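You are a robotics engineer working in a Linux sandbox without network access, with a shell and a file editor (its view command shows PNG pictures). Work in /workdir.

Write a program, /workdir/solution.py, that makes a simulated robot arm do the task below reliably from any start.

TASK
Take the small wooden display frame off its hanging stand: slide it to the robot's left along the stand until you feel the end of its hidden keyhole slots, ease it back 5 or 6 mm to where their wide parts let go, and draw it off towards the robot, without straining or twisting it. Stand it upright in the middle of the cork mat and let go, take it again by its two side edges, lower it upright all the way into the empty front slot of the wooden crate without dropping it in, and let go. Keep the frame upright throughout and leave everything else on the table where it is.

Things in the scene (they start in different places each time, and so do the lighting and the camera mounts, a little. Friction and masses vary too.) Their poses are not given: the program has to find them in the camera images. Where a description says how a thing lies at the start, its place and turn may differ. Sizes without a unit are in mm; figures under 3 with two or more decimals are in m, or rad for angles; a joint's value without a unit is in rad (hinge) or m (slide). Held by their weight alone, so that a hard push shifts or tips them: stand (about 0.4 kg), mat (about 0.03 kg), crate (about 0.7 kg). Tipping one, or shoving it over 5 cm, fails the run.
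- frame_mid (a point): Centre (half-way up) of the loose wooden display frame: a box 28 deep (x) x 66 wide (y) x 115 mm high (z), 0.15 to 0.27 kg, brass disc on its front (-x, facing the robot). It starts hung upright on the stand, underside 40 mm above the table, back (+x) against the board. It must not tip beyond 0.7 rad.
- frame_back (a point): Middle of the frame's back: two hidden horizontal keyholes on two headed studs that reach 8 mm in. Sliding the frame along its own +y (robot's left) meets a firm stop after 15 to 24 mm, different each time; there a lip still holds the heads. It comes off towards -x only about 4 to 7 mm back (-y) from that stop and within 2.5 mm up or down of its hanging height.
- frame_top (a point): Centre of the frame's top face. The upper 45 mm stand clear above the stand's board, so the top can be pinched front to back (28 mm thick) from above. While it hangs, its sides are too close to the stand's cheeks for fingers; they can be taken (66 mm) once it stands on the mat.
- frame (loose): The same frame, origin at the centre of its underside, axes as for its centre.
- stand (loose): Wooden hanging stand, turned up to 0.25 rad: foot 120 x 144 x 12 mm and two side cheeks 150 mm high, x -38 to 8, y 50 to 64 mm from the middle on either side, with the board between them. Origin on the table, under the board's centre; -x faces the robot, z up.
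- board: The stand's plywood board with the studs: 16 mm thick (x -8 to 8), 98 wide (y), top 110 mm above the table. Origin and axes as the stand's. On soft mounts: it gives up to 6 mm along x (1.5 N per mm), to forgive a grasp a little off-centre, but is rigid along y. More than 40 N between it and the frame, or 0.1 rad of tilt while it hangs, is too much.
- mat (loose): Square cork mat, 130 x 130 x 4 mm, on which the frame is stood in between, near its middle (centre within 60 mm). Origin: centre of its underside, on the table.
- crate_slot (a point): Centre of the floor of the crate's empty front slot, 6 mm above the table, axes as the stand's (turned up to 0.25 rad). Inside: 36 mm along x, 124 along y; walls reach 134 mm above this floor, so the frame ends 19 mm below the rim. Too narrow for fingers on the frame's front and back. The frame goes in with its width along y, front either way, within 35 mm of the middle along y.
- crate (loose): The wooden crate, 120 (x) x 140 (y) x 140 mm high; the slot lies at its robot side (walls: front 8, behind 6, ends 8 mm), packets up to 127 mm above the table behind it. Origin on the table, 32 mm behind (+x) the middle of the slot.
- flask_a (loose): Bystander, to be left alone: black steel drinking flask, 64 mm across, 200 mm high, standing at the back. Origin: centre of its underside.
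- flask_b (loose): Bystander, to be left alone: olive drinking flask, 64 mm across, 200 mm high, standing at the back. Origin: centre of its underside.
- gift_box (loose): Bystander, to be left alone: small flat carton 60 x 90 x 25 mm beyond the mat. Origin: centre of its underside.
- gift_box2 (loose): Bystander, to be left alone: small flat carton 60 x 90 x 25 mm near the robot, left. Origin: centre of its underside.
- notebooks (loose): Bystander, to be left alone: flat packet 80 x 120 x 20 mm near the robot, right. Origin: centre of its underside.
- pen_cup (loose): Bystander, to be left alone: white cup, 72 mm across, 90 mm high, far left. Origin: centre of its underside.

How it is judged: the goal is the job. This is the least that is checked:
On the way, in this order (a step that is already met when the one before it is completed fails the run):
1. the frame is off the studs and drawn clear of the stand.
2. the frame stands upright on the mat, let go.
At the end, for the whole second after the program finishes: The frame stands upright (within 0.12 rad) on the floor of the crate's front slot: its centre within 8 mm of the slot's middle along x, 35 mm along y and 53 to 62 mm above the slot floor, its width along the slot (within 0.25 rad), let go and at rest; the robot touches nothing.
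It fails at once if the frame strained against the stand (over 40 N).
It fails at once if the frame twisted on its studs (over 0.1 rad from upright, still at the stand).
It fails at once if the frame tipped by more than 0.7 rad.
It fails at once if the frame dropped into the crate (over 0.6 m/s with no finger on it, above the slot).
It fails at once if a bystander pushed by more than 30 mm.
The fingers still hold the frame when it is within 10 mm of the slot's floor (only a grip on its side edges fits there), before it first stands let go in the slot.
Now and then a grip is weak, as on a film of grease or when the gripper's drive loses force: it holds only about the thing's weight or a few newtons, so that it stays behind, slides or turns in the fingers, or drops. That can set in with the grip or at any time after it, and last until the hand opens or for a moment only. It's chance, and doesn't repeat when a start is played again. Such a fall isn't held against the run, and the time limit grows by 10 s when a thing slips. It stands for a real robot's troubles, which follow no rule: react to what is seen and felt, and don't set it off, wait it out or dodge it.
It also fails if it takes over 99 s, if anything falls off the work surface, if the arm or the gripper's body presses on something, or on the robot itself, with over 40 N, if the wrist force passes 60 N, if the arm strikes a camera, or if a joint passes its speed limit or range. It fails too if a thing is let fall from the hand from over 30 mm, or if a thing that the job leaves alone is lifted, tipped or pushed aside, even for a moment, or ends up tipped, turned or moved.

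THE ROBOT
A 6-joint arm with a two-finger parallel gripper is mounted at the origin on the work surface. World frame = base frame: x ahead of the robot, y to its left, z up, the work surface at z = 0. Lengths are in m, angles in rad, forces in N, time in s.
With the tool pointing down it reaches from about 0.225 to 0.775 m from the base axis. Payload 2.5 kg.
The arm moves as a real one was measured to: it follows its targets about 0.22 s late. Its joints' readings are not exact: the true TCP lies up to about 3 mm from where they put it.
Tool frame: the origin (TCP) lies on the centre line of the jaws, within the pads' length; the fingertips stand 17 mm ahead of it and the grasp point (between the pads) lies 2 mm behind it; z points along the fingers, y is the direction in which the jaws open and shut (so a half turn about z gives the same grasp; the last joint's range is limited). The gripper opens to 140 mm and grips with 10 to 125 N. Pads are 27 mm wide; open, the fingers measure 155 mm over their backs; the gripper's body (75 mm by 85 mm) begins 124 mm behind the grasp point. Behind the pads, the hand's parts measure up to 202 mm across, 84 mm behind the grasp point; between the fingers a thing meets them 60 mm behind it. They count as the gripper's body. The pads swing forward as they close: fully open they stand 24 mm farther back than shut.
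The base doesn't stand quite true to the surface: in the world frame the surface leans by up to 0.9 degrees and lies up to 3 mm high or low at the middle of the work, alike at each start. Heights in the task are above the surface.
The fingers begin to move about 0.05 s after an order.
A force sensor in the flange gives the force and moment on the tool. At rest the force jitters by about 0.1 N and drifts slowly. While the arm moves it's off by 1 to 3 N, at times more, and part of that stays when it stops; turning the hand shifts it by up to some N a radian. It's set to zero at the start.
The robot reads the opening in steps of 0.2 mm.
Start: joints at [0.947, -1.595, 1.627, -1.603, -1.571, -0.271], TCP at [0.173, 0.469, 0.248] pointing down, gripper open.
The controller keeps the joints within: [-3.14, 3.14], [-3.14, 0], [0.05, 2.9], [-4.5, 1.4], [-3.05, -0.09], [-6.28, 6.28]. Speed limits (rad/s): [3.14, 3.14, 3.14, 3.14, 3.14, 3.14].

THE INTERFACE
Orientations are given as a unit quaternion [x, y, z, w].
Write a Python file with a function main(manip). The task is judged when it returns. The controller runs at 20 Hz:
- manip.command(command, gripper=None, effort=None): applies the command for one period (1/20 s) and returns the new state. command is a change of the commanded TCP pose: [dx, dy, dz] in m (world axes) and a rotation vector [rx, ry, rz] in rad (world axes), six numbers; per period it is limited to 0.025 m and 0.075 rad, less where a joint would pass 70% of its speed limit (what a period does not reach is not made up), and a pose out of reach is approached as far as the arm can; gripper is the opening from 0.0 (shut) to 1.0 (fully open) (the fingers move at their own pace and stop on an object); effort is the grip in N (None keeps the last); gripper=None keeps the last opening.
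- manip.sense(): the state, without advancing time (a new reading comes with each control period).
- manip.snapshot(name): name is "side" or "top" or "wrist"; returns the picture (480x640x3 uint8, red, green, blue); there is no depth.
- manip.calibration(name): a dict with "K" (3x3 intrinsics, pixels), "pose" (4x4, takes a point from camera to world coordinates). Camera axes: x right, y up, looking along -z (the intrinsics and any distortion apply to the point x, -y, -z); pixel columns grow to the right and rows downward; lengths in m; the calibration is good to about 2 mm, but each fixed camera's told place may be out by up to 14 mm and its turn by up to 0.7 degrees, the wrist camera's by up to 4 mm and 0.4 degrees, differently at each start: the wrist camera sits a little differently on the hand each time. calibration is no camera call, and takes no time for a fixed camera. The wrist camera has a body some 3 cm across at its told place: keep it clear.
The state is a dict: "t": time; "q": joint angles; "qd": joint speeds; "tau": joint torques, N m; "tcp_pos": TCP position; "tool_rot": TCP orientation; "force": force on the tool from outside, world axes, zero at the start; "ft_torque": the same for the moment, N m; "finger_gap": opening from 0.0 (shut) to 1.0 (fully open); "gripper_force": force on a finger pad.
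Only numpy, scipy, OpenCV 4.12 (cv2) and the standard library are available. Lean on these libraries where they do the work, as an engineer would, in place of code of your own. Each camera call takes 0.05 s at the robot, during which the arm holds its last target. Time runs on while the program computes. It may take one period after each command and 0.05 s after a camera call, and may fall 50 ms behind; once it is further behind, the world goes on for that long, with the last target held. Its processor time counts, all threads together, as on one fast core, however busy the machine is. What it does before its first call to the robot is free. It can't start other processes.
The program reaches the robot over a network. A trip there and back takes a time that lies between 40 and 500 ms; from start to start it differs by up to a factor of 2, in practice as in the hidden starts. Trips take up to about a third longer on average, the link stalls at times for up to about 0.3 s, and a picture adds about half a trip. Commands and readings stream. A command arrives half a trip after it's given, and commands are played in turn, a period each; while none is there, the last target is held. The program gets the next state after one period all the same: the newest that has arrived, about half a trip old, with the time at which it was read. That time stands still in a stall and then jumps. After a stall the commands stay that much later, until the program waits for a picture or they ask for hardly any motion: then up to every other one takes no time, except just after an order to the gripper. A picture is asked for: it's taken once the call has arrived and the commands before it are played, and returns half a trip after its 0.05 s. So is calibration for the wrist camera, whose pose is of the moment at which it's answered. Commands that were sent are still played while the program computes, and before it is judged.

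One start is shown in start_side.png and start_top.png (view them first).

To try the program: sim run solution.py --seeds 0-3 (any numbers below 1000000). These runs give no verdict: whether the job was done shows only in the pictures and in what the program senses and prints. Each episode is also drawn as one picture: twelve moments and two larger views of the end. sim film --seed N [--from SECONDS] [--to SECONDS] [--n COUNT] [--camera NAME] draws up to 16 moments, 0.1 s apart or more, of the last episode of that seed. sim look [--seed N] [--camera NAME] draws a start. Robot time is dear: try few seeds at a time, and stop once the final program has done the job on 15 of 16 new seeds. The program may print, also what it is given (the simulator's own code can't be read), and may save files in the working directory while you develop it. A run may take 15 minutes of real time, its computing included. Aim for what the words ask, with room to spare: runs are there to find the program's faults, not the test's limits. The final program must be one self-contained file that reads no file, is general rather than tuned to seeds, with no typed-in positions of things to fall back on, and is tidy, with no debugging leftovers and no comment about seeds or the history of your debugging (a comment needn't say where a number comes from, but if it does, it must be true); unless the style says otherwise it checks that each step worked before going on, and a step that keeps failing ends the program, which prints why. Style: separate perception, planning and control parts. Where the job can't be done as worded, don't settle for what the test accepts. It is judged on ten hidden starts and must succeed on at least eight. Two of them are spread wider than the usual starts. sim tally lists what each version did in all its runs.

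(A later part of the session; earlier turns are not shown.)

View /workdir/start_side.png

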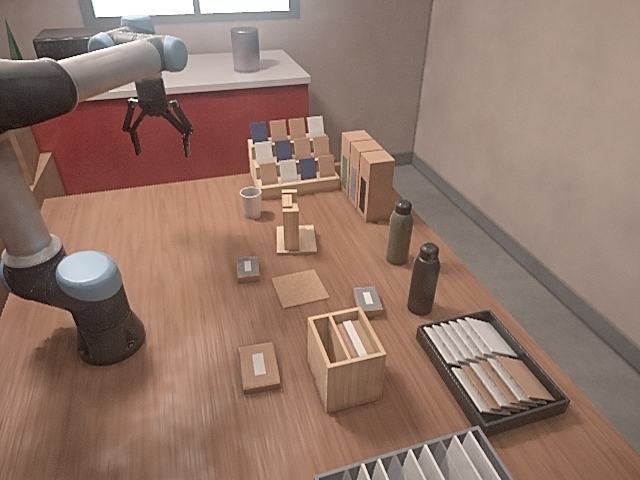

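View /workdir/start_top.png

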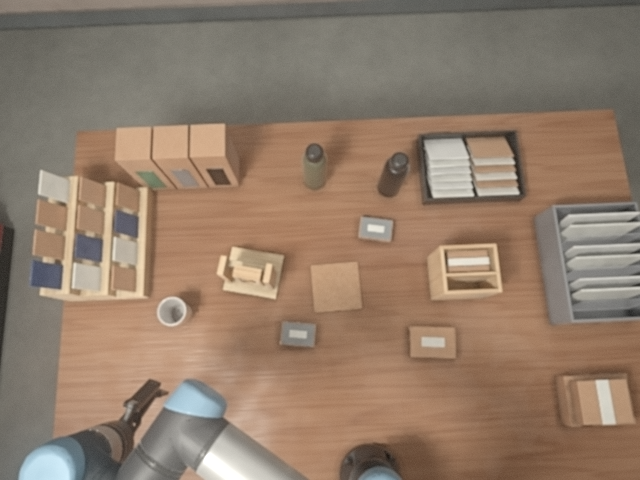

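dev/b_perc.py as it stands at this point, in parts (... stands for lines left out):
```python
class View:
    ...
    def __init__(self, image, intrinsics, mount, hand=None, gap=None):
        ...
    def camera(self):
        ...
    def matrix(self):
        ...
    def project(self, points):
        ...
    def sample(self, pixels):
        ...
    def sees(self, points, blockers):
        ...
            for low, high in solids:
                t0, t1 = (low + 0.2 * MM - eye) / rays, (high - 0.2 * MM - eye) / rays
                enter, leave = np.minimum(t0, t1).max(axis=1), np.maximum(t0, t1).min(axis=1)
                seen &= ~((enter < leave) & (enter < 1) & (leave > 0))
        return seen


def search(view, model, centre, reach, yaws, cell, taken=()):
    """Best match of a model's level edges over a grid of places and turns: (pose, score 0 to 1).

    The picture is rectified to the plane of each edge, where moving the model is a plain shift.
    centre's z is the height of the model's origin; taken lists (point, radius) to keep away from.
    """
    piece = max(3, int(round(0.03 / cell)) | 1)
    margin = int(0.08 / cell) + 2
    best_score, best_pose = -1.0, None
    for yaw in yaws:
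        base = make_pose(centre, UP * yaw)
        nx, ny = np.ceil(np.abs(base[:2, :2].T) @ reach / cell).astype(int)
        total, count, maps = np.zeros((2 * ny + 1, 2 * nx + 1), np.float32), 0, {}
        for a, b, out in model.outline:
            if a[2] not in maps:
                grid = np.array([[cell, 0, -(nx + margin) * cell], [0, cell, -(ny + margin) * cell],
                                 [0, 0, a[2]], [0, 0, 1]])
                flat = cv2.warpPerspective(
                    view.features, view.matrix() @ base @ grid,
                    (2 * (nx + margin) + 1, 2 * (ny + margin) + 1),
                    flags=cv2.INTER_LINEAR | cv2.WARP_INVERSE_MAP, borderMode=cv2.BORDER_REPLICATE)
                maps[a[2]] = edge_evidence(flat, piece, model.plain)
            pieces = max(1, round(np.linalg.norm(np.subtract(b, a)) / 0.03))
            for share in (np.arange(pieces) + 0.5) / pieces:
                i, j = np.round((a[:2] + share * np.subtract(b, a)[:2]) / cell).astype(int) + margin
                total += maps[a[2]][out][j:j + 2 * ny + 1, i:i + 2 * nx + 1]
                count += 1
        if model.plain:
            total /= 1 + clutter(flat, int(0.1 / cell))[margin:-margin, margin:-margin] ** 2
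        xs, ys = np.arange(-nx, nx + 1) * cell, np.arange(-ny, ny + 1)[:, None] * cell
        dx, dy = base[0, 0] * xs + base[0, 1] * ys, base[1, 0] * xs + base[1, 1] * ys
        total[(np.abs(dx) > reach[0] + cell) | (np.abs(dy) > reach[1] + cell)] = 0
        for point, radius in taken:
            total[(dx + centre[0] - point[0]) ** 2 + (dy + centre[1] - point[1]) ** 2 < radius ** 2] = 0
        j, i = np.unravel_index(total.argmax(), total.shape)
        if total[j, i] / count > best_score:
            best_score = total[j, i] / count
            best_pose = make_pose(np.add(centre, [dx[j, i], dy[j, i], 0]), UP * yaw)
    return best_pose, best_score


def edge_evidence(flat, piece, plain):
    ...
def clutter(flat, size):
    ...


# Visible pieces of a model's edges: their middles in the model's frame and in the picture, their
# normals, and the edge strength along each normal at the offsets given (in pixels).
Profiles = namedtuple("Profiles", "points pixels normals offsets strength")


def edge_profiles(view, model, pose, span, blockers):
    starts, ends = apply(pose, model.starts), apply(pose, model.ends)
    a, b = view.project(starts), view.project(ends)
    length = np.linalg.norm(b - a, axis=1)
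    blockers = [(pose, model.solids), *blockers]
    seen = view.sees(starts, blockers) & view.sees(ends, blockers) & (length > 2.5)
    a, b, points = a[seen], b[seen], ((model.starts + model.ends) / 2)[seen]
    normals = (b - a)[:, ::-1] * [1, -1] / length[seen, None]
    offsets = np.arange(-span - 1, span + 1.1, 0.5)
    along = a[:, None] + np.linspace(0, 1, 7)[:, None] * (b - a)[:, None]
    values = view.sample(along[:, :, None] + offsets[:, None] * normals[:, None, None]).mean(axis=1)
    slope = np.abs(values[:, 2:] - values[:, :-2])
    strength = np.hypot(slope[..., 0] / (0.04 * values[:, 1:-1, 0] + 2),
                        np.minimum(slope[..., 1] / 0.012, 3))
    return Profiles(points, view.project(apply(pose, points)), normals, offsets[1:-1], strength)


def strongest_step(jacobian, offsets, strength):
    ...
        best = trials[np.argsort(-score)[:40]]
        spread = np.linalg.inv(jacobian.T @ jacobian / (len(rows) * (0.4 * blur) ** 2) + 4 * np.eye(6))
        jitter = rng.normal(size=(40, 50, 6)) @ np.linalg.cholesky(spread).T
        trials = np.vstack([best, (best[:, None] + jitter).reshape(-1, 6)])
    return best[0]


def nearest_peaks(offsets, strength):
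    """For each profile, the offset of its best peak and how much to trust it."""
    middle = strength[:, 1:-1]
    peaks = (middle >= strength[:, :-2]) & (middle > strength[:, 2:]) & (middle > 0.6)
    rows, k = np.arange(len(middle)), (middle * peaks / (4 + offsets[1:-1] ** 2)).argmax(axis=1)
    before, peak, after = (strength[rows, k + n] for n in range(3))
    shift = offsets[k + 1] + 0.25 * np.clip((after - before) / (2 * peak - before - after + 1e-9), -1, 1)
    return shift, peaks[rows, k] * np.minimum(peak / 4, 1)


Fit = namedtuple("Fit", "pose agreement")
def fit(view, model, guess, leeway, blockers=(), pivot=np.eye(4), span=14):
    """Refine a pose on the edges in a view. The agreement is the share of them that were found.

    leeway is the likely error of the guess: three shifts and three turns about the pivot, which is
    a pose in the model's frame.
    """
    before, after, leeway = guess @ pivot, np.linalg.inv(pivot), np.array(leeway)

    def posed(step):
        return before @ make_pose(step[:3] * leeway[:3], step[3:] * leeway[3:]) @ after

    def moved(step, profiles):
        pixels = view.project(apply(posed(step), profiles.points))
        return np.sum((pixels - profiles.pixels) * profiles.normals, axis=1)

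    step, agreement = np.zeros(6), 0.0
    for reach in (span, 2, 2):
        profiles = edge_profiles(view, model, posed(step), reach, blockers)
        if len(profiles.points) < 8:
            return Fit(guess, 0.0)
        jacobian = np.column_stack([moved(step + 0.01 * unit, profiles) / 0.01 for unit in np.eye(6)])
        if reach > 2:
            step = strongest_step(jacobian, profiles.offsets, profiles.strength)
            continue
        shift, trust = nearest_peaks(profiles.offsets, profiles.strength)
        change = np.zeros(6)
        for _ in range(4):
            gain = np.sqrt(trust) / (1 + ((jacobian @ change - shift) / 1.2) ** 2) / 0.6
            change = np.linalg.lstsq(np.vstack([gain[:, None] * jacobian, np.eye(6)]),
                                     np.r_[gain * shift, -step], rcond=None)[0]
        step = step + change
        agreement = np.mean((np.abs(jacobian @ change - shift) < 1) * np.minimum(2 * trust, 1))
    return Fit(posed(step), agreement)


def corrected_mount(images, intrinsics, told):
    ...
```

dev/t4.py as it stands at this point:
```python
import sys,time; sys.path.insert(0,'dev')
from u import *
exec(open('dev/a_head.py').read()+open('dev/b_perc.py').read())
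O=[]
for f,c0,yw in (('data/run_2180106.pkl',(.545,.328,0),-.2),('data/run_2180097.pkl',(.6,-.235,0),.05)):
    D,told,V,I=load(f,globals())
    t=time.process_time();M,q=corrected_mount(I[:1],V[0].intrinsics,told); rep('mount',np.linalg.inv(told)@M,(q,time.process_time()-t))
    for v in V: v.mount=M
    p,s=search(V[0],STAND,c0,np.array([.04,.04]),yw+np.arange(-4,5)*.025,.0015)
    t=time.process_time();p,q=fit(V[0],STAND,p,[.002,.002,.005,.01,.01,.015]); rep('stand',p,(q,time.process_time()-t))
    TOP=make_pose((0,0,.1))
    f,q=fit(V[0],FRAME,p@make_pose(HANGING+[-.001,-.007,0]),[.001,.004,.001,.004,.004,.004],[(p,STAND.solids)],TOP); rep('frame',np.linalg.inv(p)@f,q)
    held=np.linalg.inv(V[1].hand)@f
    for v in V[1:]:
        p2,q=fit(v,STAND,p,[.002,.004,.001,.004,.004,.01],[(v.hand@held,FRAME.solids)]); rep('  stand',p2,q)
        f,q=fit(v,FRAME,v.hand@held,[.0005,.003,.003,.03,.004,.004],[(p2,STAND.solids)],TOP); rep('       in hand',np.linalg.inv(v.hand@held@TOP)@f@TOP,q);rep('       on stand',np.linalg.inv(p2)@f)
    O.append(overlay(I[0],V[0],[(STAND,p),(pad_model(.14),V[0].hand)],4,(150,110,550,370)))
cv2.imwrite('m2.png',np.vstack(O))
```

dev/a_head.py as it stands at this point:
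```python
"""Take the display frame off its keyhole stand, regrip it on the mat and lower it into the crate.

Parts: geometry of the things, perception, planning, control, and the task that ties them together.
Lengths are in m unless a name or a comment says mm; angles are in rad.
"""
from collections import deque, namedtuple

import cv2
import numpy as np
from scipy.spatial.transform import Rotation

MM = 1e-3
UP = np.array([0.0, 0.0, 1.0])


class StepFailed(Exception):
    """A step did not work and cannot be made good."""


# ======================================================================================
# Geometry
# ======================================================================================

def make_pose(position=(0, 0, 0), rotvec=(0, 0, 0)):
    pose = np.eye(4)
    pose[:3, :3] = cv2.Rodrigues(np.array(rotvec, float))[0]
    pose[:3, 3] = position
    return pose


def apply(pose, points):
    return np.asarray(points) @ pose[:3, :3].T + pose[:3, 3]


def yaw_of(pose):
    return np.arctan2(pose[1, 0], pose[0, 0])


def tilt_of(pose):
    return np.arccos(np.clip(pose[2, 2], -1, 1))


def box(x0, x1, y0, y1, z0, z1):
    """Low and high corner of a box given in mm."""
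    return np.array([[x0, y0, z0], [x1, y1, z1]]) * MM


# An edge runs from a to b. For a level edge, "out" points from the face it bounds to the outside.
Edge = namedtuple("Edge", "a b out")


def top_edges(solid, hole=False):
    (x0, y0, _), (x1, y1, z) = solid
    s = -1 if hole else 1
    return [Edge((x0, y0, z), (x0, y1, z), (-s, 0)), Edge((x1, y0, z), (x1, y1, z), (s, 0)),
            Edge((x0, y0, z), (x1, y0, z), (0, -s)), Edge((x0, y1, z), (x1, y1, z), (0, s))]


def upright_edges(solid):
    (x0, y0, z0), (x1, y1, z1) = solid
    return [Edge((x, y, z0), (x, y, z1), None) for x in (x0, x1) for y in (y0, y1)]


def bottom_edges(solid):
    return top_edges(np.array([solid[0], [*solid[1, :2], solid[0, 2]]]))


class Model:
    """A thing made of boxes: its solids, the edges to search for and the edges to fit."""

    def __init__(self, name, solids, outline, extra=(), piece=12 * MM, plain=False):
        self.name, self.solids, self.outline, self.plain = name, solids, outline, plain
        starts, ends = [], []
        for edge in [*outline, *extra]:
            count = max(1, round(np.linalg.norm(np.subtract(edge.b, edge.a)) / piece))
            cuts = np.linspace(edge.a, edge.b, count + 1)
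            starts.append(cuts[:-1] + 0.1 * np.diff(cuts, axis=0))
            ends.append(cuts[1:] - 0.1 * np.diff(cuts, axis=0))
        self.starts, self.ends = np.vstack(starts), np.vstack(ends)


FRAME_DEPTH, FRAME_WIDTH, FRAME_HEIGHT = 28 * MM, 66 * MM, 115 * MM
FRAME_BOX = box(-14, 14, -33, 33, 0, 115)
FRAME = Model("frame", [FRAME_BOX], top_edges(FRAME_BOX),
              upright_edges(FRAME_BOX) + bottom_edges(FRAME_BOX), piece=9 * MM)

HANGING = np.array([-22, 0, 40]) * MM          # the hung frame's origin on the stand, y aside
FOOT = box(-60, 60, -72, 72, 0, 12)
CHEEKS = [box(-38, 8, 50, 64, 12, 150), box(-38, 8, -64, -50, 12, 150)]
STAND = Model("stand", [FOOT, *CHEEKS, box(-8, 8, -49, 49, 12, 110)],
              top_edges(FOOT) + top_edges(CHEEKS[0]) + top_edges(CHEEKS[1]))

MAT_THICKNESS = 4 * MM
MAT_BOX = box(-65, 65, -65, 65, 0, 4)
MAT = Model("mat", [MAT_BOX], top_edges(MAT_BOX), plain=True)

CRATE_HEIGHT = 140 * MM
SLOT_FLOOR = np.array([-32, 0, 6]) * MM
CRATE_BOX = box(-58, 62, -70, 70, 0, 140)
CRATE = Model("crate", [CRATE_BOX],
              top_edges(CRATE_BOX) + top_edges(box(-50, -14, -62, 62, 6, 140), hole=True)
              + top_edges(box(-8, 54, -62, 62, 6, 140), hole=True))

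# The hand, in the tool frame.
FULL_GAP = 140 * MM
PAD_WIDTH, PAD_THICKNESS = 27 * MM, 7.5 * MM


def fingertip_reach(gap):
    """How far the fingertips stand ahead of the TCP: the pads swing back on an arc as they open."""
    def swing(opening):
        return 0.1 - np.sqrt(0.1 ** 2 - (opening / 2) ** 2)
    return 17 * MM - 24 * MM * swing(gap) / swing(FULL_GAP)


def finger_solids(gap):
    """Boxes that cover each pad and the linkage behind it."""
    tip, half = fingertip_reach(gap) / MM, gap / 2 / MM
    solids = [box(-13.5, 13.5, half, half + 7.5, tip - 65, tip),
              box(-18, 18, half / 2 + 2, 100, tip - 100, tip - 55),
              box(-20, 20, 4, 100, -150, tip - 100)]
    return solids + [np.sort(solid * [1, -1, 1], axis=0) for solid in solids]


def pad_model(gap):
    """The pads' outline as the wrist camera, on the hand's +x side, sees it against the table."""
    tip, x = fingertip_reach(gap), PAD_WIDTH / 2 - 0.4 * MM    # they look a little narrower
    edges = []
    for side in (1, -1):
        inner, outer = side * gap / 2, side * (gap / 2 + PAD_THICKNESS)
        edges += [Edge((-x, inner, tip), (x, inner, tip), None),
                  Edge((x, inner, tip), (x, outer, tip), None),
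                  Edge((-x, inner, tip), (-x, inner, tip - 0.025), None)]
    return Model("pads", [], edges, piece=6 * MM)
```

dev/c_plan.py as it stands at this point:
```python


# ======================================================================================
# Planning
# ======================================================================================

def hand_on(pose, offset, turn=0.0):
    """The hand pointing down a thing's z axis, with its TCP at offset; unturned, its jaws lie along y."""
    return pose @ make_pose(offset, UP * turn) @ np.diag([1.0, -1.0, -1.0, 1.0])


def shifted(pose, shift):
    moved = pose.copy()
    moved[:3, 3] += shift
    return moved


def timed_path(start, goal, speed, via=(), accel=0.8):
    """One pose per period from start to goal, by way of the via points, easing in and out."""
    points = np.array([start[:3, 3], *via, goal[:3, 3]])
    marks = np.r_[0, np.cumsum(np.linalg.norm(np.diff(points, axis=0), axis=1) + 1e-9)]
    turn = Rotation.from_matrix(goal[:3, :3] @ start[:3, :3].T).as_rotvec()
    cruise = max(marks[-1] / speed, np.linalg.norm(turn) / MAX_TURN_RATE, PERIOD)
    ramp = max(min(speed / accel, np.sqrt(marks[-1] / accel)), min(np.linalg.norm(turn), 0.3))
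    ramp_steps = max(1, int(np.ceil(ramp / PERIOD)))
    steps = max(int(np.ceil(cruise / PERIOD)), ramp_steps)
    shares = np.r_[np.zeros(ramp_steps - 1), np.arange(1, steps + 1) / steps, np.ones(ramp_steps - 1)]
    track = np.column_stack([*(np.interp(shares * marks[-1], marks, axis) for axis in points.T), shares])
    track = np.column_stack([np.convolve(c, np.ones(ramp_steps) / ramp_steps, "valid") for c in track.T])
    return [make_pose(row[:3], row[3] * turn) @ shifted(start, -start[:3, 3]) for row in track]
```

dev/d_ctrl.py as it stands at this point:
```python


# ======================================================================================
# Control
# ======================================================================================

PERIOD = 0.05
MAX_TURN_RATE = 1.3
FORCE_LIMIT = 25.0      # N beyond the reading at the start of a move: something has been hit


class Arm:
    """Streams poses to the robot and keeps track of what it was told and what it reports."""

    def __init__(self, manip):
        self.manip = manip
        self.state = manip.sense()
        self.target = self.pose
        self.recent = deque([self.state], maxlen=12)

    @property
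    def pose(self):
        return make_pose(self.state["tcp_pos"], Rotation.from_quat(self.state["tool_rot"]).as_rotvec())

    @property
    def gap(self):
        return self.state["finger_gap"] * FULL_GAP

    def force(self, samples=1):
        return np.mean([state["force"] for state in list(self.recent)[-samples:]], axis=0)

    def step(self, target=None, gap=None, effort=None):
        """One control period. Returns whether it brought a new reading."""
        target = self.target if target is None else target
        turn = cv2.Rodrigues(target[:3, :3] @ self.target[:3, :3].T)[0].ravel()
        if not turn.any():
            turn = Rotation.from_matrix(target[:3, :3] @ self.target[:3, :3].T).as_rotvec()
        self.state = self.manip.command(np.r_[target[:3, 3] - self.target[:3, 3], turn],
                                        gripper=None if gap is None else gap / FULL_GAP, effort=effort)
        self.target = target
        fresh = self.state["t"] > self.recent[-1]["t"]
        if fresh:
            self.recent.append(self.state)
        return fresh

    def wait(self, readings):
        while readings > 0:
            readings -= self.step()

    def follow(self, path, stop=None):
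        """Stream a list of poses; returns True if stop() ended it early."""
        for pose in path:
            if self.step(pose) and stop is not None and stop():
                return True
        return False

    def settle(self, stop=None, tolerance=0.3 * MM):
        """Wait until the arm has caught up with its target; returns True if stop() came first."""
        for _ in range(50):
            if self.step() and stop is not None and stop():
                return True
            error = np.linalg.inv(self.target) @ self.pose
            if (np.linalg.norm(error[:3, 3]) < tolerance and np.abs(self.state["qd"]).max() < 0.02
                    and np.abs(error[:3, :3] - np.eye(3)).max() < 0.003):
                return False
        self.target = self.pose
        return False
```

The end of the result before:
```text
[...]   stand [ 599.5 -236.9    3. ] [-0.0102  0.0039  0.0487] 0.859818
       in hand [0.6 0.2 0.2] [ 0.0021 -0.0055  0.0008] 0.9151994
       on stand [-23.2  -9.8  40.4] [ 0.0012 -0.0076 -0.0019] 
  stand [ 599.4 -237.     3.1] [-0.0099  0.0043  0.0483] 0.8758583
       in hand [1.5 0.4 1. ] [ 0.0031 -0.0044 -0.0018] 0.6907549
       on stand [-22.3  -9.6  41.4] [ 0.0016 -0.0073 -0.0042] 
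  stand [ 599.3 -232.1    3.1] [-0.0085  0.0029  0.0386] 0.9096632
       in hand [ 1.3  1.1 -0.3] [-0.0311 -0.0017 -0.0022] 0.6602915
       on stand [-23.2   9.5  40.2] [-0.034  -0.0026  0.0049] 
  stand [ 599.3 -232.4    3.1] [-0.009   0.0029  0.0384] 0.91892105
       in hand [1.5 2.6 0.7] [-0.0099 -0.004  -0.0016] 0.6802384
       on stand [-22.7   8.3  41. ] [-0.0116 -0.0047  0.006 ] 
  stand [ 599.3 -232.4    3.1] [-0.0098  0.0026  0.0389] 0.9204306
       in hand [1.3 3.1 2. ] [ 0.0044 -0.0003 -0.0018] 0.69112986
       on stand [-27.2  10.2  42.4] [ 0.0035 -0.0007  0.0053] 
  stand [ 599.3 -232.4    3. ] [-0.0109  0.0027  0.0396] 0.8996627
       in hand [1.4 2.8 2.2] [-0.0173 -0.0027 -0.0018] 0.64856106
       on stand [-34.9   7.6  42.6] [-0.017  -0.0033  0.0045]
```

```bash
cd /workdir; sed -i 's/box(-20, 20, 4, 100, -150, tip - 100)/box(-20, 20, 8, 100, -150, tip - 100)/; s/bottom_edges(FRAME_BOX), piece=9 \* MM/bottom_edges(FRAME_BOX), piece=7 * MM/' dev/a_head.py
cat >> dev/u.py <<'E'
def overlay2(im,v,G,items,S=3,roi=None):
    im=cv2.resize(im[...,::-1],None,fx=S,fy=S,interpolation=cv2.INTER_CUBIC)
    for model,pose,bl in items:
        P=G['edge_profiles'](v,model,pose,2,bl); sh,tr=G['nearest_peaks'](P.offsets,P.strength)
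        for a,n,s,t in zip(P.pixels,P.normals,sh,tr):
            d=n[::-1]*[1,-1]*1.5
            cv2.line(im,tuple((((a-d+.5)*S-.5)*16).astype(int).tolist()),tuple((((a+d+.5)*S-.5)*16).astype(int).tolist()),(255,0,0) if abs(s)<1 and t>.3 else (0,0,255),1,cv2.LINE_AA,4)
    if roi: im=im[roi[1]*S:roi[3]*S,roi[0]*S:roi[2]*S]
    return im
E
python3 - <<'E'
s=open('/workdir/dev/t4.py').read()
s=s[:s.index("    O.append(overlay")]+"""        O.append(overlay2(I[V.index(v)],v,globals(),[(FRAME,f,[(p2,STAND.solids)])],4,(300,190,410,400)))
cv2.imwrite('m2.png',np.vstack([np.hstack(O[:5]),np.hstack(O[6:11])]))
"""
open('/workdir/dev/t4.py','w').write(s)
E
python3 dev/t4.py | grep hand
```

View /workdir/m2.png

```text
       in hand [ 0.4 -0.4 -1.2] [ 0.0048 -0.0139 -0.0002] 0.8916724
       in hand [ 0.3 -0.3 -1.4] [ 0.0017 -0.005  -0.0003] 0.8248263
       in hand [0.2 1.4 0.7] [-0.0525 -0.0057 -0.0006] 0.9411765
       in hand [0.3 2.  0.2] [-0.0933 -0.005  -0.0011] 0.8947368
       in hand [ 0.3  1.9 -0.4] [-0.0923 -0.0047 -0.0011] 0.84210527
       in hand [ 0.3 -0.2 -1. ] [ 0.001  -0.0052  0.0001] 0.9131654
       in hand [ 0.6  0.1 -0.2] [ 0.0029 -0.005   0.0011] 0.89747334
       in hand [1.4 5.  1.4] [-0.0428 -0.0026 -0.0014] 0.6284976
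       in hand [1.3 1.9 1.6] [-0.0124 -0.0026 -0.0021] 0.7481032
       in hand [1.4 1.8 1.2] [-0.0602 -0.0016 -0.0022] 0.76650906
       in hand [1.3 3.  1.4] [-0.0007  0.0001 -0.0019] 0.7692308
       in hand [1.3 3.  3.8] [-0.0194 -0.0029 -0.0018] 0.8112924
```

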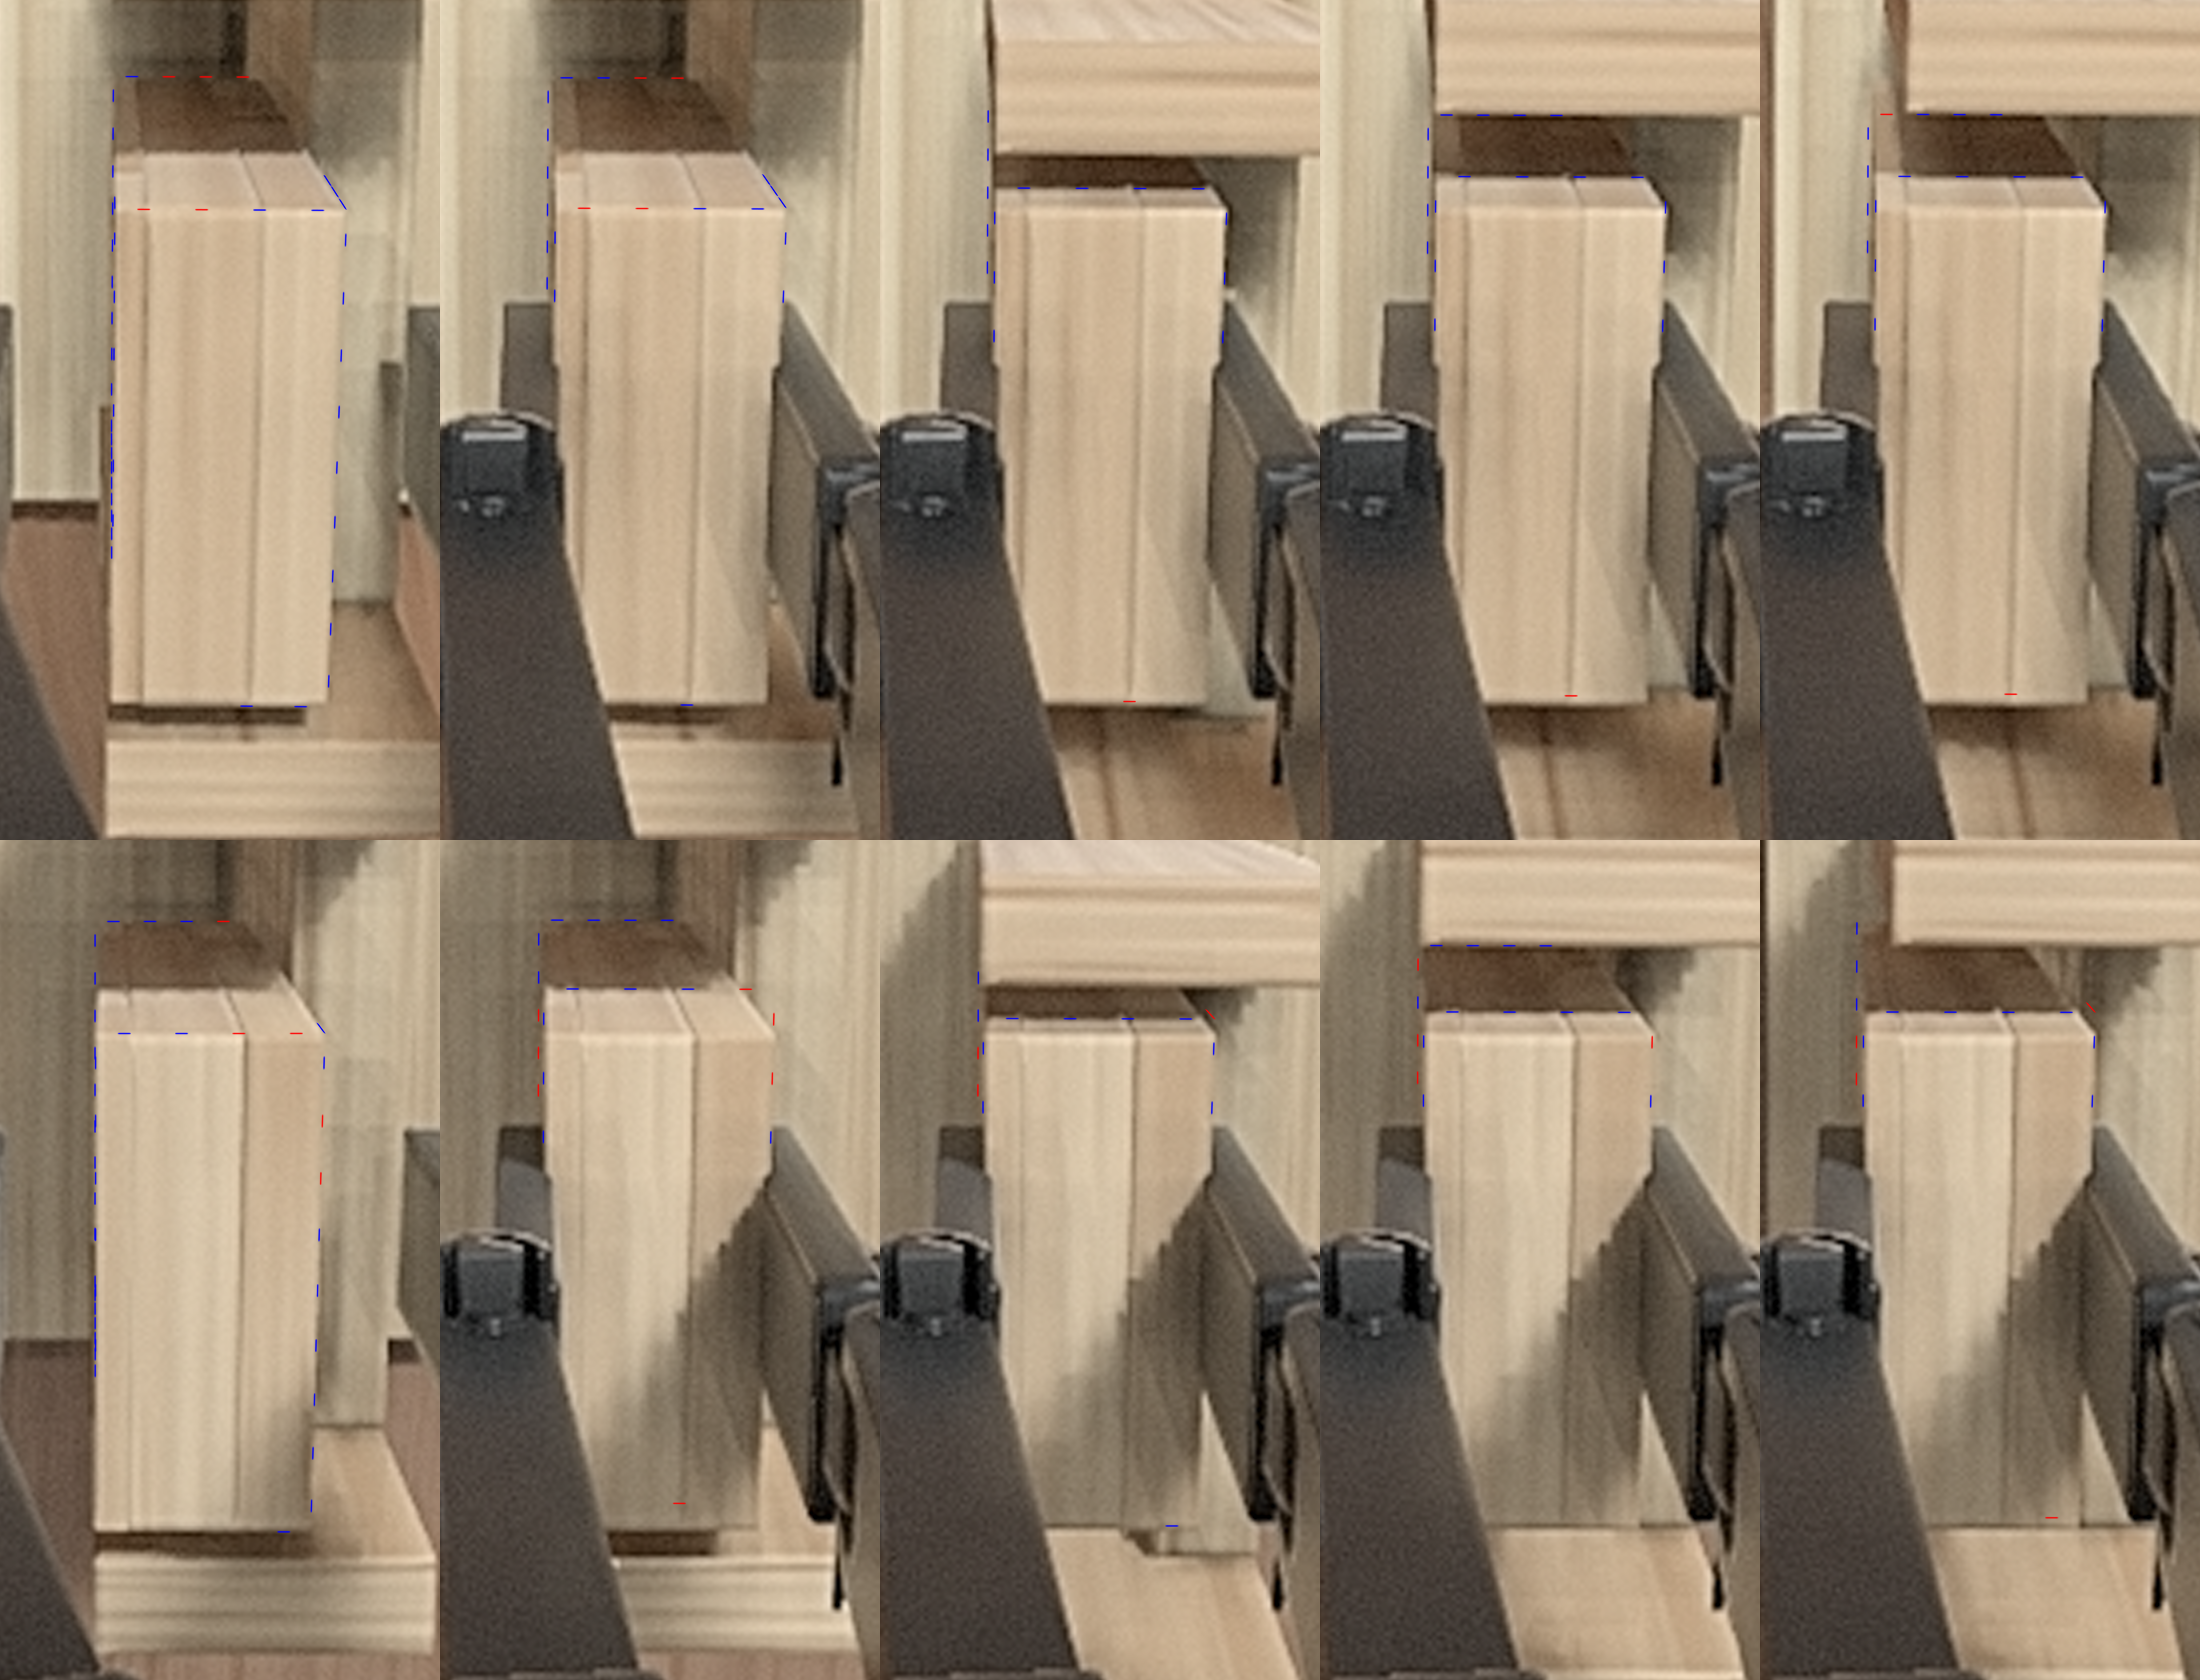

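```bash
cd /workdir; python3 - <<'E'
s=open('dev/a_head.py').read()
s=s.replace("box(-18, 18, half / 2 + 2, 100, tip - 100, tip - 55)","box(-16, 16, half / 2 + 5.5, 100, tip - 100, tip - 60)").replace("box(-20, 20, 8, 100, -150","box(-20, 20, 10.5, 100, -150")
open('dev/a_head.py','w').write(s)
s=open('dev/b_perc.py').read()
a=s.index("    def sees(");b=s.index("def search(")
s=s[:a]+'''    def sight_lines(self, points, pose, solids):
        """Where the line of sight to each point first enters the solids: 1 is at the point."""
        inverse = np.linalg.inv(pose)
        eye = apply(inverse, self.camera[:3, 3])
        rays = apply(inverse, points) - eye + 1e-12
        first = np.full(len(points), np.inf)
        for low, high in solids:
            t0, t1 = (low + 0.2 * MM - eye) / rays, (high - 0.2 * MM - eye) / rays
            enter, leave = np.minimum(t0, t1).max(axis=1), np.maximum(t0, t1).min(axis=1)
            first = np.where((enter < leave) & (leave > 0), np.minimum(first, enter), first)
        return first

    def sees(self, points, blockers):
        """Which world points are in the picture and behind none of the (pose, solids) given."""
        pixels = self.project(points)
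        height, width = self.features.shape[:2]
        seen = np.all((pixels > 4) & (pixels < [width - 5, height - 5]), axis=1)
        if self.gap is not None:
            blockers = [*blockers, (self.hand, finger_solids(self.gap))]
        for pose, solids in blockers:
            seen &= self.sight_lines(points, pose, solids) >= 1
        return seen


'''+s[b:]
s=s.replace('''& (length > 2.5)
''','''& (length > 2.5)
    if model is FRAME:      # its faces look alike, and shadows on them pass for the folds between them
        seen &= np.isinf(view.sight_lines((starts + ends) / 2, pose, model.solids))
''')
s+='''

REACH_CENTRE, REACH_EXTENT = (0.52, 0.05, 0.0), np.array([0.25, 0.55])    # the table within reach
NEAR_TOP = make_pose((0, 0, 0.1))       # the part of the frame that is seen best, and gripped


def spot(view, model, taken, between=None):
    """Rough pose of a thing in a fixed camera's view, if wanted only between two values of y."""
    centre, reach = np.array(REACH_CENTRE), REACH_EXTENT.copy()
    if between is not None:
        centre[1], reach[1] = np.mean(between), np.ptp(between) / 2
    yaws = np.arange(-9, 9) * np.pi / 36 if model is MAT else np.arange(-5, 6) * 0.075
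    return search(view, model, centre, reach, yaws, 3 * MM, taken)[0]


def locate(view, model, rough):
    """Pose of the stand, mat or crate in a close view, from a rough one."""
    yaws = yaw_of(rough) + np.arange(-4, 5) * 0.025
    pose, _ = search(view, model, rough[:3, 3], np.array([0.045, 0.045]), yaws, 1.5 * MM)
    return fit(view, model, pose, [2 * MM, 2 * MM, 5 * MM, 0.01, 0.01, 0.015])


def relocate(view, model, pose, blockers=()):
    """Pose of a thing that was located before and may have been pushed a little since."""
    return fit(view, model, pose, [2 * MM, 3 * MM, 1 * MM, 0.002, 0.002, 0.01], blockers, span=18)


def locate_hanging_frame(view, stand):
    home = stand @ make_pose(HANGING)
    rough, _ = search(view, FRAME, home[:3, 3], np.array([5 * MM, 18 * MM]), [yaw_of(home)], 1 * MM)
    guess = home @ make_pose((0, apply(np.linalg.inv(home), rough[:3, 3])[1], 0))
    return fit(view, FRAME, guess, [1.5 * MM, 3 * MM, 1 * MM, 0.004, 0.004, 0.004],
               [(stand, STAND.solids)], NEAR_TOP)


def locate_standing_frame(view, expected, blockers=(), reach=0.015, turn=0.1):
    """The frame standing near an expected pose, on the same level."""
    yaws = yaw_of(expected) + np.arange(-turn, turn + 0.01, 0.05)
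    rough, _ = search(view, FRAME, expected[:3, 3], np.array([reach, reach]), yaws, 1 * MM)
    guess = expected @ make_pose(rotvec=UP * (yaw_of(rough) - yaw_of(expected)))
    guess[:3, 3] = rough[:3, 3]
    return fit(view, FRAME, guess, [2 * MM, 2 * MM, 1.5 * MM, 0.003, 0.003, 0.03], blockers, NEAR_TOP)


def locate_held_frame(view, held, blockers=(), turn=0.03):
    """The frame between the pads, which let it slide along them and turn about the jaws' axis."""
    jaws = np.abs(held[1, :3]) > 0.7
    leeway = np.r_[np.where(jaws, 0.7 * MM, 3 * MM), np.where(jaws, turn, 0.004)]
    return fit(view, FRAME, view.hand @ held, leeway, blockers, NEAR_TOP, span=20)
'''
open('dev/b_perc.py','w').write(s)

s=open('dev/c_plan.py').read()
s=s.replace('''def hand_on(''','''LOOK_HEIGHT = 0.23          # of the TCP: the open fingers clear the 200 mm flasks
CARRY_HEIGHT = 45 * MM      # of the frame's underside: clear of the flat cartons
GRIP_DEPTH = 32 * MM        # of the fingertips below the frame's top
MAX_TURN_RATE = 1.1
PERIOD = 0.05

# A way to hold the frame: the hand's turn, the frame's size between the pads, the opening to come
# and go with, and the force.
Grip = namedtuple("Grip", "turn size opening effort")
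PINCH = Grip(np.pi / 2, FRAME_DEPTH, 50 * MM, 30.0)
SIDES = Grip(0.0, FRAME_WIDTH, 84 * MM, 25.0)


def hand_on(''')
s=s.replace('''def shifted(''','''def look_pose(pose, turn=0.0, ahead=0.0):
    """The hand straight down over a thing, for a picture of it."""
    x, y, _ = apply(pose, (ahead, 0, 0))
    return hand_on(make_pose((x, y, 0), UP * yaw_of(pose)), UP * LOOK_HEIGHT, turn)


def grip_pose(frame, grip):
    return hand_on(frame, UP * (FRAME_HEIGHT - GRIP_DEPTH + fingertip_reach(grip.size)), grip.turn)


def level_with(surface, position, yaw):
    """A pose at a position, with the given yaw and the slight lean of the surface."""
    pose = surface @ make_pose(rotvec=UP * (yaw - yaw_of(surface)))
    pose[:3, 3] = position
    return pose


def front_lane(start, goal, lane):
    """Via points that keep a sideways move at x <= lane, in front of the tall things at the back."""
    if max(start[0], goal[0]) <= lane:
        return []
    return [np.array([min(point[0], lane), point[1], point[2]]) for point in (start, goal)]


def shifted(''')
open('dev/c_plan.py','w').write(s)
E
cat > dev/d_ctrl.py <<'E'


# ======================================================================================
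# Control
# ======================================================================================

ARM_LAG = 6             # periods by which the arm trails its target
FORCE_LIMIT = 15.0      # N beyond the reading at the start of a move: something has been hit
LEVER = 0.3             # from the force sensor to the middle of the held frame


class Arm:
    """Streams poses to the robot and keeps track of what it was told and what it reports."""

    def __init__(self, manip):
        self.manip = manip
        self.state = manip.sense()
        self.target = self.pose
        self.recent = deque([self.state], maxlen=8)
        self.held_gap = None

    @property
    def pose(self):
        return make_pose(self.state["tcp_pos"], Rotation.from_quat(self.state["tool_rot"]).as_rotvec())

    @property
    def gap(self):
        return self.state["finger_gap"] * FULL_GAP

    def mean(self, key, samples):
        return np.mean([state[key] for state in list(self.recent)[-samples:]], axis=0)

    def force(self, samples=2):
        return self.mean("force", samples)

    def side_force(self, samples=2):
        """The level force on the frame, from the moment, which is read far more steadily."""
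        return np.cross(self.mean("ft_torque", samples), self.target[:3, 2]) / LEVER

    def step(self, target=None, gap=None, effort=None):
        """One control period. Returns whether it brought a new reading."""
        target = self.target if target is None else target
        turn = Rotation.from_matrix(target[:3, :3] @ self.target[:3, :3].T).as_rotvec()
        self.state = self.manip.command(np.r_[target[:3, 3] - self.target[:3, 3], turn],
                                        gripper=None if gap is None else gap / FULL_GAP, effort=effort)
        self.target = target
        if self.state["t"] <= self.recent[-1]["t"]:
            return False
        self.recent.append(self.state)
        if self.held_gap is not None and self.gap < self.held_gap - 5 * MM:
            self.held_gap = None
            raise Slipped("the frame left the fingers")
        return True

    def hold(self, periods):
        for _ in range(periods):
            self.step()

    def wait(self, readings):
        while readings > 0:
            readings -= self.step()

    def arrived(self):
        error = np.linalg.inv(self.target) @ self.pose
        return (np.linalg.norm(error[:3, 3]) < 1 * MM and np.abs(error[:3, :3] - np.eye(3)).max() < 0.004
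                and np.abs(self.state["qd"]).max() < 0.02)

    def settle(self):
        """Wait until the arm has caught up; if it never does, go on from where it is."""
        for _ in range(40):
            self.step()
            if self.arrived():
                return
        self.target = self.pose

    def move(self, goal, speed, via=(), limit=FORCE_LIMIT):
        """Stream a smooth move. Backs off and raises Blocked if it meets a force above the limit."""
        zero = self.force()[2]
        for pose in timed_path(self.target, goal, speed, via):
            if self.step(pose) and abs(self.force()[2] - zero) > limit:
                for back in timed_path(self.target, shifted(self.pose, UP * 5 * MM), 0.3):
                    self.step(back)
                raise Blocked("the hand met something on its way")

    def creep(self, shift, lead, stop, speed=0.012):
        """Feel along a shift, from rest, until stop() is true, and say whether it was.

        The target is never more than lead ahead of the last reading. That bounds the overshoot
        however late the readings come.
        """
        distance = np.linalg.norm(shift)
        start, origin, direction, sent = self.target, self.state["tcp_pos"], shift / distance, 0.0
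        for _ in range(int(30 * distance / lead) + 40):
            done = (self.state["tcp_pos"] - origin) @ direction
            if done > distance - 0.5 * MM:
                break
            sent = min(distance, sent + speed * PERIOD, max(sent, done + lead))
            if self.step(shifted(start, direction * sent)) and stop():
                return True
        return False

    def touch_down(self, depth, lead=1.5 * MM):
        """Lower until the load is felt to stand on something, and say whether it was."""
        zero = self.force(3)[2]
        touched = self.creep(-UP * depth, lead, lambda: self.force()[2] - zero > 3.0)
        if touched:
            self.step(shifted(self.target, UP * (self.state["tcp_pos"][2] - self.target[2, 3])))
        return touched

    def close(self, grip):
        """Close gently on the frame and check that it is there."""
        for gap in np.linspace(grip.opening, grip.size - 3 * MM, 7):
            self.step(gap=gap, effort=grip.effort)
        self.step(gap=0.0)
        for _ in range(40):
            self.step()
            if self.gap < grip.size + 2 * MM and np.ptp(
                    [state["finger_gap"] for state in list(self.recent)[-3:]]) * FULL_GAP < 0.3 * MM:
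                break
        if abs(self.gap - grip.size) > 4 * MM:
            raise Slipped(f"the fingers closed to {self.gap / MM:.0f} mm, not on the frame")
        self.held_gap = self.gap

    def open(self, opening):
        """Open gently, and wait until the fingers are seen to be open."""
        self.held_gap = None
        for gap in np.linspace(self.gap, opening, 5)[1:]:
            self.step(gap=gap)
        for _ in range(40):
            if self.gap > opening - 4 * MM:
                return
            self.step()

    def picture(self):
        """A wrist picture with the arm at rest; the state is then that of the picture."""
        self.hold(ARM_LAG)
        image = self.manip.snapshot("wrist")
        self.state = self.manip.sense()
        if not self.arrived():
            self.settle()
            image = self.manip.snapshot("wrist")
            self.state = self.manip.sense()
        return image
E
python3 - <<'E'
s=open('/workdir/dev/a_head.py').read()
s=s.replace('''cannot be made good."""
''','''cannot be made good."""


class Setback(Exception):
    """A step went wrong in a way that calls for letting go, looking and trying again."""


class Slipped(Setback):
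    """The frame is not in the fingers as it should be."""


class Blocked(Setback):
    """A move met an unexpected force."""
''')
open('/workdir/dev/a_head.py','w').write(s)
E
cat > dev/e_task.py <<'E'


# ======================================================================================
# The task
# ======================================================================================

GOOD_FIT = 0.55


def dbg(*a):
    pass


class Task:
    def __init__(self, manip):
        self.manip, self.arm = manip, Arm(manip)
        wrist = manip.calibration("wrist")
        self.intrinsics, self.mount = wrist["K"], np.linalg.inv(self.arm.pose) @ wrist["pose"]
        self.stand = self.mat = self.crate = self.frame = self.held = None

    def say(self, text):
        print(f"[{self.arm.state['t']:5.1f} s] {text}")

    def look(self):
        image = self.arm.picture()
        return View(image, self.intrinsics, self.mount, self.arm.pose, self.arm.gap)

    def survey(self):
        """Spot the crate, mat and stand from above, then measure each with the wrist camera."""
        top = self.manip.calibration("top")
        overview = View(self.manip.snapshot("top"), top["K"], top["pose"])
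        crate = spot(overview, CRATE, [])
        stand = spot(overview, STAND, [(crate[:3, 3], 0.12)])
        mat = spot(overview, MAT, [(crate[:3, 3], 0.12), (stand[:3, 3], 0.12)], (crate[1, 3], stand[1, 3]))
        stops = [(CRATE, crate, look_pose(crate, 0.0, -0.035)),
                 (MAT, mat, look_pose(make_pose(mat[:3, 3]), np.pi / 4)),
                 (STAND, stand, look_pose(stand, PINCH.turn, HANGING[0]))]
        images, hands = [], []
        for _, _, pose in stops:
            self.arm.move(pose, 0.42)
            images.append(self.arm.picture())
            hands.append(self.arm.pose)
        mount = corrected_mount(images, self.intrinsics, self.mount)
        dbg('mount', np.linalg.inv(self.mount) @ mount.pose, mount.agreement)
        self.mount = mount.pose
        poses = []
        for (model, rough, _), image, hand in zip(stops, images, hands):
            view = View(image, self.intrinsics, self.mount, hand, FULL_GAP)
            found = locate(view, model, rough)
            dbg(model.name, *found)
            if found.agreement < GOOD_FIT:
                raise StepFailed(f"the {model.name} was not found")
            poses.append(found.pose)
        self.crate, self.mat, self.stand = poses
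        self.frame, agreement = locate_hanging_frame(view, self.stand)
        dbg('hanging', np.linalg.inv(self.stand) @ self.frame, agreement)

    def take(self, grip):
        goal = grip_pose(self.frame, grip)
        self.arm.step(gap=grip.opening)
        self.arm.move(shifted(goal, UP * (GRIP_DEPTH + 10 * MM)), 0.15)
        self.arm.move(goal, 0.08)
        self.arm.settle()
        self.arm.wait(3)
        self.free_force = self.arm.side_force(4)
        self.arm.close(grip)
        self.held = np.linalg.inv(goal) @ self.frame

    def hand_for(self, frame):
        return frame @ np.linalg.inv(self.held)

    def slip(self, view, blockers=(), turn=0.03):
        found = locate_held_frame(view, self.held, blockers, turn)
        change = np.linalg.inv(view.hand @ self.held @ NEAR_TOP) @ found.pose @ NEAR_TOP
        dbg('in hand', change, found.agreement)
        return found

    def take_off(self):
        arm = self.arm
        out, left, up = -self.stand[:3, 0], self.stand[:3, 1], self.stand[:3, 2]
        self.take(PINCH)
        arm.move(shifted(arm.target, up * 0.8 * MM), 0.01)
        arm.move(shifted(arm.target, left * 11 * MM), 0.02)
        arm.settle()
        trail = deque()

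        def resistance():
            return (self.free_force - arm.side_force()) @ left

        def at_stop():
            trail.append(resistance())
            return trail[-1] - min(trail) > 0.7
        felt = arm.creep(left * 17 * MM, 2.5 * MM, at_stop)
        view = self.look()
        arm.wait(2)
        dbg('felt', felt, resistance())
        self.stand, q = relocate(view, STAND, self.stand, [(view.hand @ self.held, FRAME.solids)])
        dbg('stand', self.stand, q)
        found = self.slip(view, [(self.stand, STAND.solids)], 0.008)
        dbg('on stand', np.linalg.inv(self.stand) @ found.pose, 0)
        arm.move(shifted(arm.target, left * ((arm.pose - arm.target)[:3, 3] @ left - 5.6 * MM)), 0.02)
        arm.settle()
        caught = arm.creep(out * 10 * MM, 3 * MM, lambda: (self.free_force - arm.side_force()) @ out > 1.0, 0.02)
        dbg('caught', caught)
        if caught:
            raise StepFailed("caught")
        arm.move(shifted(arm.target, out * 50 * MM + up * 5 * MM), 0.12)

    def stand_on_mat(self):
        arm = self.arm
        place = level_with(self.stand, apply(self.mat, UP * MAT_THICKNESS), yaw_of(self.crate))
        goal = self.hand_for(shifted(place, UP * (CARRY_HEIGHT - MAT_THICKNESS)))
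        here = arm.target[:3, 3]
        aside = here + self.stand[:3, 1] * np.sign(goal[1, 3] - here[1]) * 0.12
        arm.move(goal, 0.18, [aside, *front_lane(aside, goal[:3, 3], min(here[0], aside[0]))])
        self.slip(self.look())
        arm.move(self.hand_for(shifted(place, UP * 6 * MM)), 0.08)
        arm.settle()
        touched = arm.touch_down(14 * MM)
        self.frame = arm.target @ self.held
        dbg('touched', touched, (self.frame - place)[:3, 3] / MM)
        arm.open(PINCH.opening)
        arm.move(shifted(arm.target, UP * (GRIP_DEPTH + 15 * MM)), 0.15)
        arm.step(gap=SIDES.opening)
        arm.move(shifted(grip_pose(self.frame, SIDES), UP * (GRIP_DEPTH + 35 * MM)), 0.15)
        found = locate_standing_frame(self.look(), self.frame)
        dbg('on mat', np.linalg.inv(self.frame) @ found.pose, found.agreement)
        self.frame = found.pose

    def into_crate(self):
        arm = self.arm
        self.take(SIDES)
        arm.move(shifted(arm.target, UP * 12 * MM), 0.06)
        self.slip(self.look())
        seat = level_with(self.stand, apply(self.crate, SLOT_FLOOR), yaw_of(self.crate))
        rim = apply(self.crate, [*SLOT_FLOOR[:2], CRATE_HEIGHT])
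        up = self.stand[:3, 2]
        hover = self.hand_for(level_with(self.stand, rim + up * 12 * MM, yaw_of(self.crate)))
        raised = np.r_[arm.target[:2, 3], hover[2, 3] + 8 * MM]
        above = hover[:3, 3] + UP * 8 * MM
        arm.move(shifted(arm.target, raised - arm.target[:3, 3]), 0.3)
        arm.move(hover, 0.3, [*front_lane(raised, above, above[0] - 0.04), above])
        view = self.look()
        crate, q = relocate(view, CRATE, self.crate, [(view.hand @ self.held, FRAME.solids)])
        dbg('crate moved', np.linalg.inv(self.crate) @ crate, q)
        self.slip(view)
        arm.move(shifted(arm.target, -up * 7 * MM), 0.05)
        arm.settle()
        if arm.touch_down(10 * MM, 3 * MM):
            raise StepFailed("rim")
        arm.move(self.hand_for(shifted(seat, up * 5 * MM)), 0.09, limit=6)
        arm.settle()
        touched = arm.touch_down(12 * MM)
        self.frame = arm.target @ self.held
        dbg('touched', touched, (self.frame - seat)[:3, 3] / MM)
        arm.open(SIDES.opening)
        arm.move(shifted(arm.target, up * 0.09), 0.15)
        found = locate_standing_frame(self.look(), self.frame)
        dbg('in slot', np.linalg.inv(seat) @ found.pose, found.agreement)

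    def run(self):
        self.survey()
        self.say("surveyed")
        self.take_off()
        self.say("off")
        self.stand_on_mat()
        self.say("on mat")
        self.into_crate()
        self.say("done")


def main(manip):
    try:
        Task(manip).run()
    except StepFailed as failure:
        print(f"Stopped: {failure}")
E
cat >> dev/rec.py <<'E'
def dbg(*a):
    print('      ',*[(str((x[:3,3]*1e3).round(1))+str(cv2.Rodrigues(x[:3,:3])[0].ravel()) if getattr(x,'shape',0)==(4,4) else '%.2f'%x if isinstance(x,(float,np.floating)) else x) for x in a])
E
cat > dev/build.sh <<'E'
cd /workdir; cat dev/a_head.py dev/b_perc.py dev/c_plan.py dev/d_ctrl.py dev/e_task.py > dev/core.py; cat dev/core.py dev/rec.py > dev/try.py
E
sh dev/build.sh; sim run dev/try.py --seeds 4-5
```

```text
seed 4: ran (35.2 s, 0.77 s of it while the program computed)
  peaks (forces smoothed over 0.04 s; joint_speed as a share of its limit): {'wrist_N': 16.54, 'joint_speed': 0.36}
  printed:
           mount [-0.6 -1.3  0.5][-0.0005 -0.0002 -0.0028] 0.94
           crate [ 592.1 -219.7    1.3][-0.0025  0.0008 -0.1544] 0.98
           mat [486.9  -7.4  -6. ][0.0007 0.0025 0.6012] 0.96
           stand [614.7 369.2  -2.8][-0.0111 -0.0013 -0.1995] 0.98
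           hanging [-22.3  -5.6  39.6][ 0.0018 -0.0129  0.0007] 0.92
    [  7.6 s] surveyed
           felt True 0.07
           stand [615.4 370.7  -2.8][-0.0091 -0.0016 -0.2009] 0.96
           in hand [-0.1 -0.2 -1.1][-0.0005 -0.0034  0.    ] 0.92
           on stand [-22.5   8.7  38.9][-0.001  -0.0158  0.002 ] 0
           caught False
    [ 14.8 s] off
           in hand [ 0.5 -0.7 -2.7][ 0.005  -0.0083  0.0004] 0.80
           touched True [0.     0.     6.8403]
           on mat [ 3.4  0.7 -2.1][0.0001 0.0021 0.0025] 0.59
    [ 22.1 s] on mat
           in hand [-3.5  0.   0.5][-0.0001  0.0047 -0.0005] 0.81
           crate moved [ 0.5  0.1 -0.4][0.0001 0.0001 0.001 ] 1.00
           in hand [-2.9  0.   1.7][0.0001 0.005  0.0006] 0.86
           touched True [-0.0036  0.0463 -0.3832]
           in slot [-10.5   0.    1.3][-0.0001  0.0013  0.0001] 0.72
    [ 33.9 s] done
    end t=33.9 /workdir/data/run_2185155.pkl
seed 5: ran (31.35 s, 0.72 s of it while the program computed)
  peaks (forces smoothed over 0.04 s; joint_speed as a share of its limit): {'wrist_N': 15.2, 'joint_speed': 0.51}
  printed:
           mount [-1.4 -3.  -1.9][-0.0011  0.0013 -0.0005] 0.88
           crate [617.  334.6  -4.1][-0.0031 -0.0047 -0.2269] 0.98
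           mat [574.3  29.3  -4.4][-0.0037 -0.0017 -0.038 ] 1.00
           stand [ 564.9 -277.9    3.7][-0.0121  0.0008 -0.1036] 0.86
           hanging [-23.6  -7.6  40.5][ 0.0014 -0.0032 -0.0004] 0.66
    [  7.3 s] surveyed
           felt True 1.43
           stand [ 565.6 -275.     3.7][-0.0105  0.0005 -0.1084] 0.88
           in hand [ 0.2 -0.6 -2.1][ 0.0002 -0.0052 -0.0011] 0.76
           on stand [-23.5   7.3  38.9][-0.0001 -0.0077  0.0031] 0
           caught False
    [ 15.0 s] off
           in hand [-0.  -0.8 -3. ][ 0.003  -0.0021  0.0001] 0.62
           touched True [0.     0.     6.0713]
           on mat [-5.8  0.5  0. ][ 0.0001  0.0002 -0.0068] 0.44
    [ 22.8 s] on mat
           in hand [ 5.1 -0.2 -3.5][ 0.0015 -0.0023  0.0008] 0.92
           crate moved [-0.6  0.9 -0.4][ 0.0001 -0.0002  0.0047] 0.95
           in hand [ 5.6  0.2 -2.4][ 0.0006 -0.0007  0.0004] 0.88
    Stopped: rim
    end t=29.9 /workdir/data/run_2185111.pkl
seed 4 drawn, picture: /workdir/pics/film_6_4.png
seed 5 drawn, picture: /workdir/pics/film_6_5.png
2 run
```

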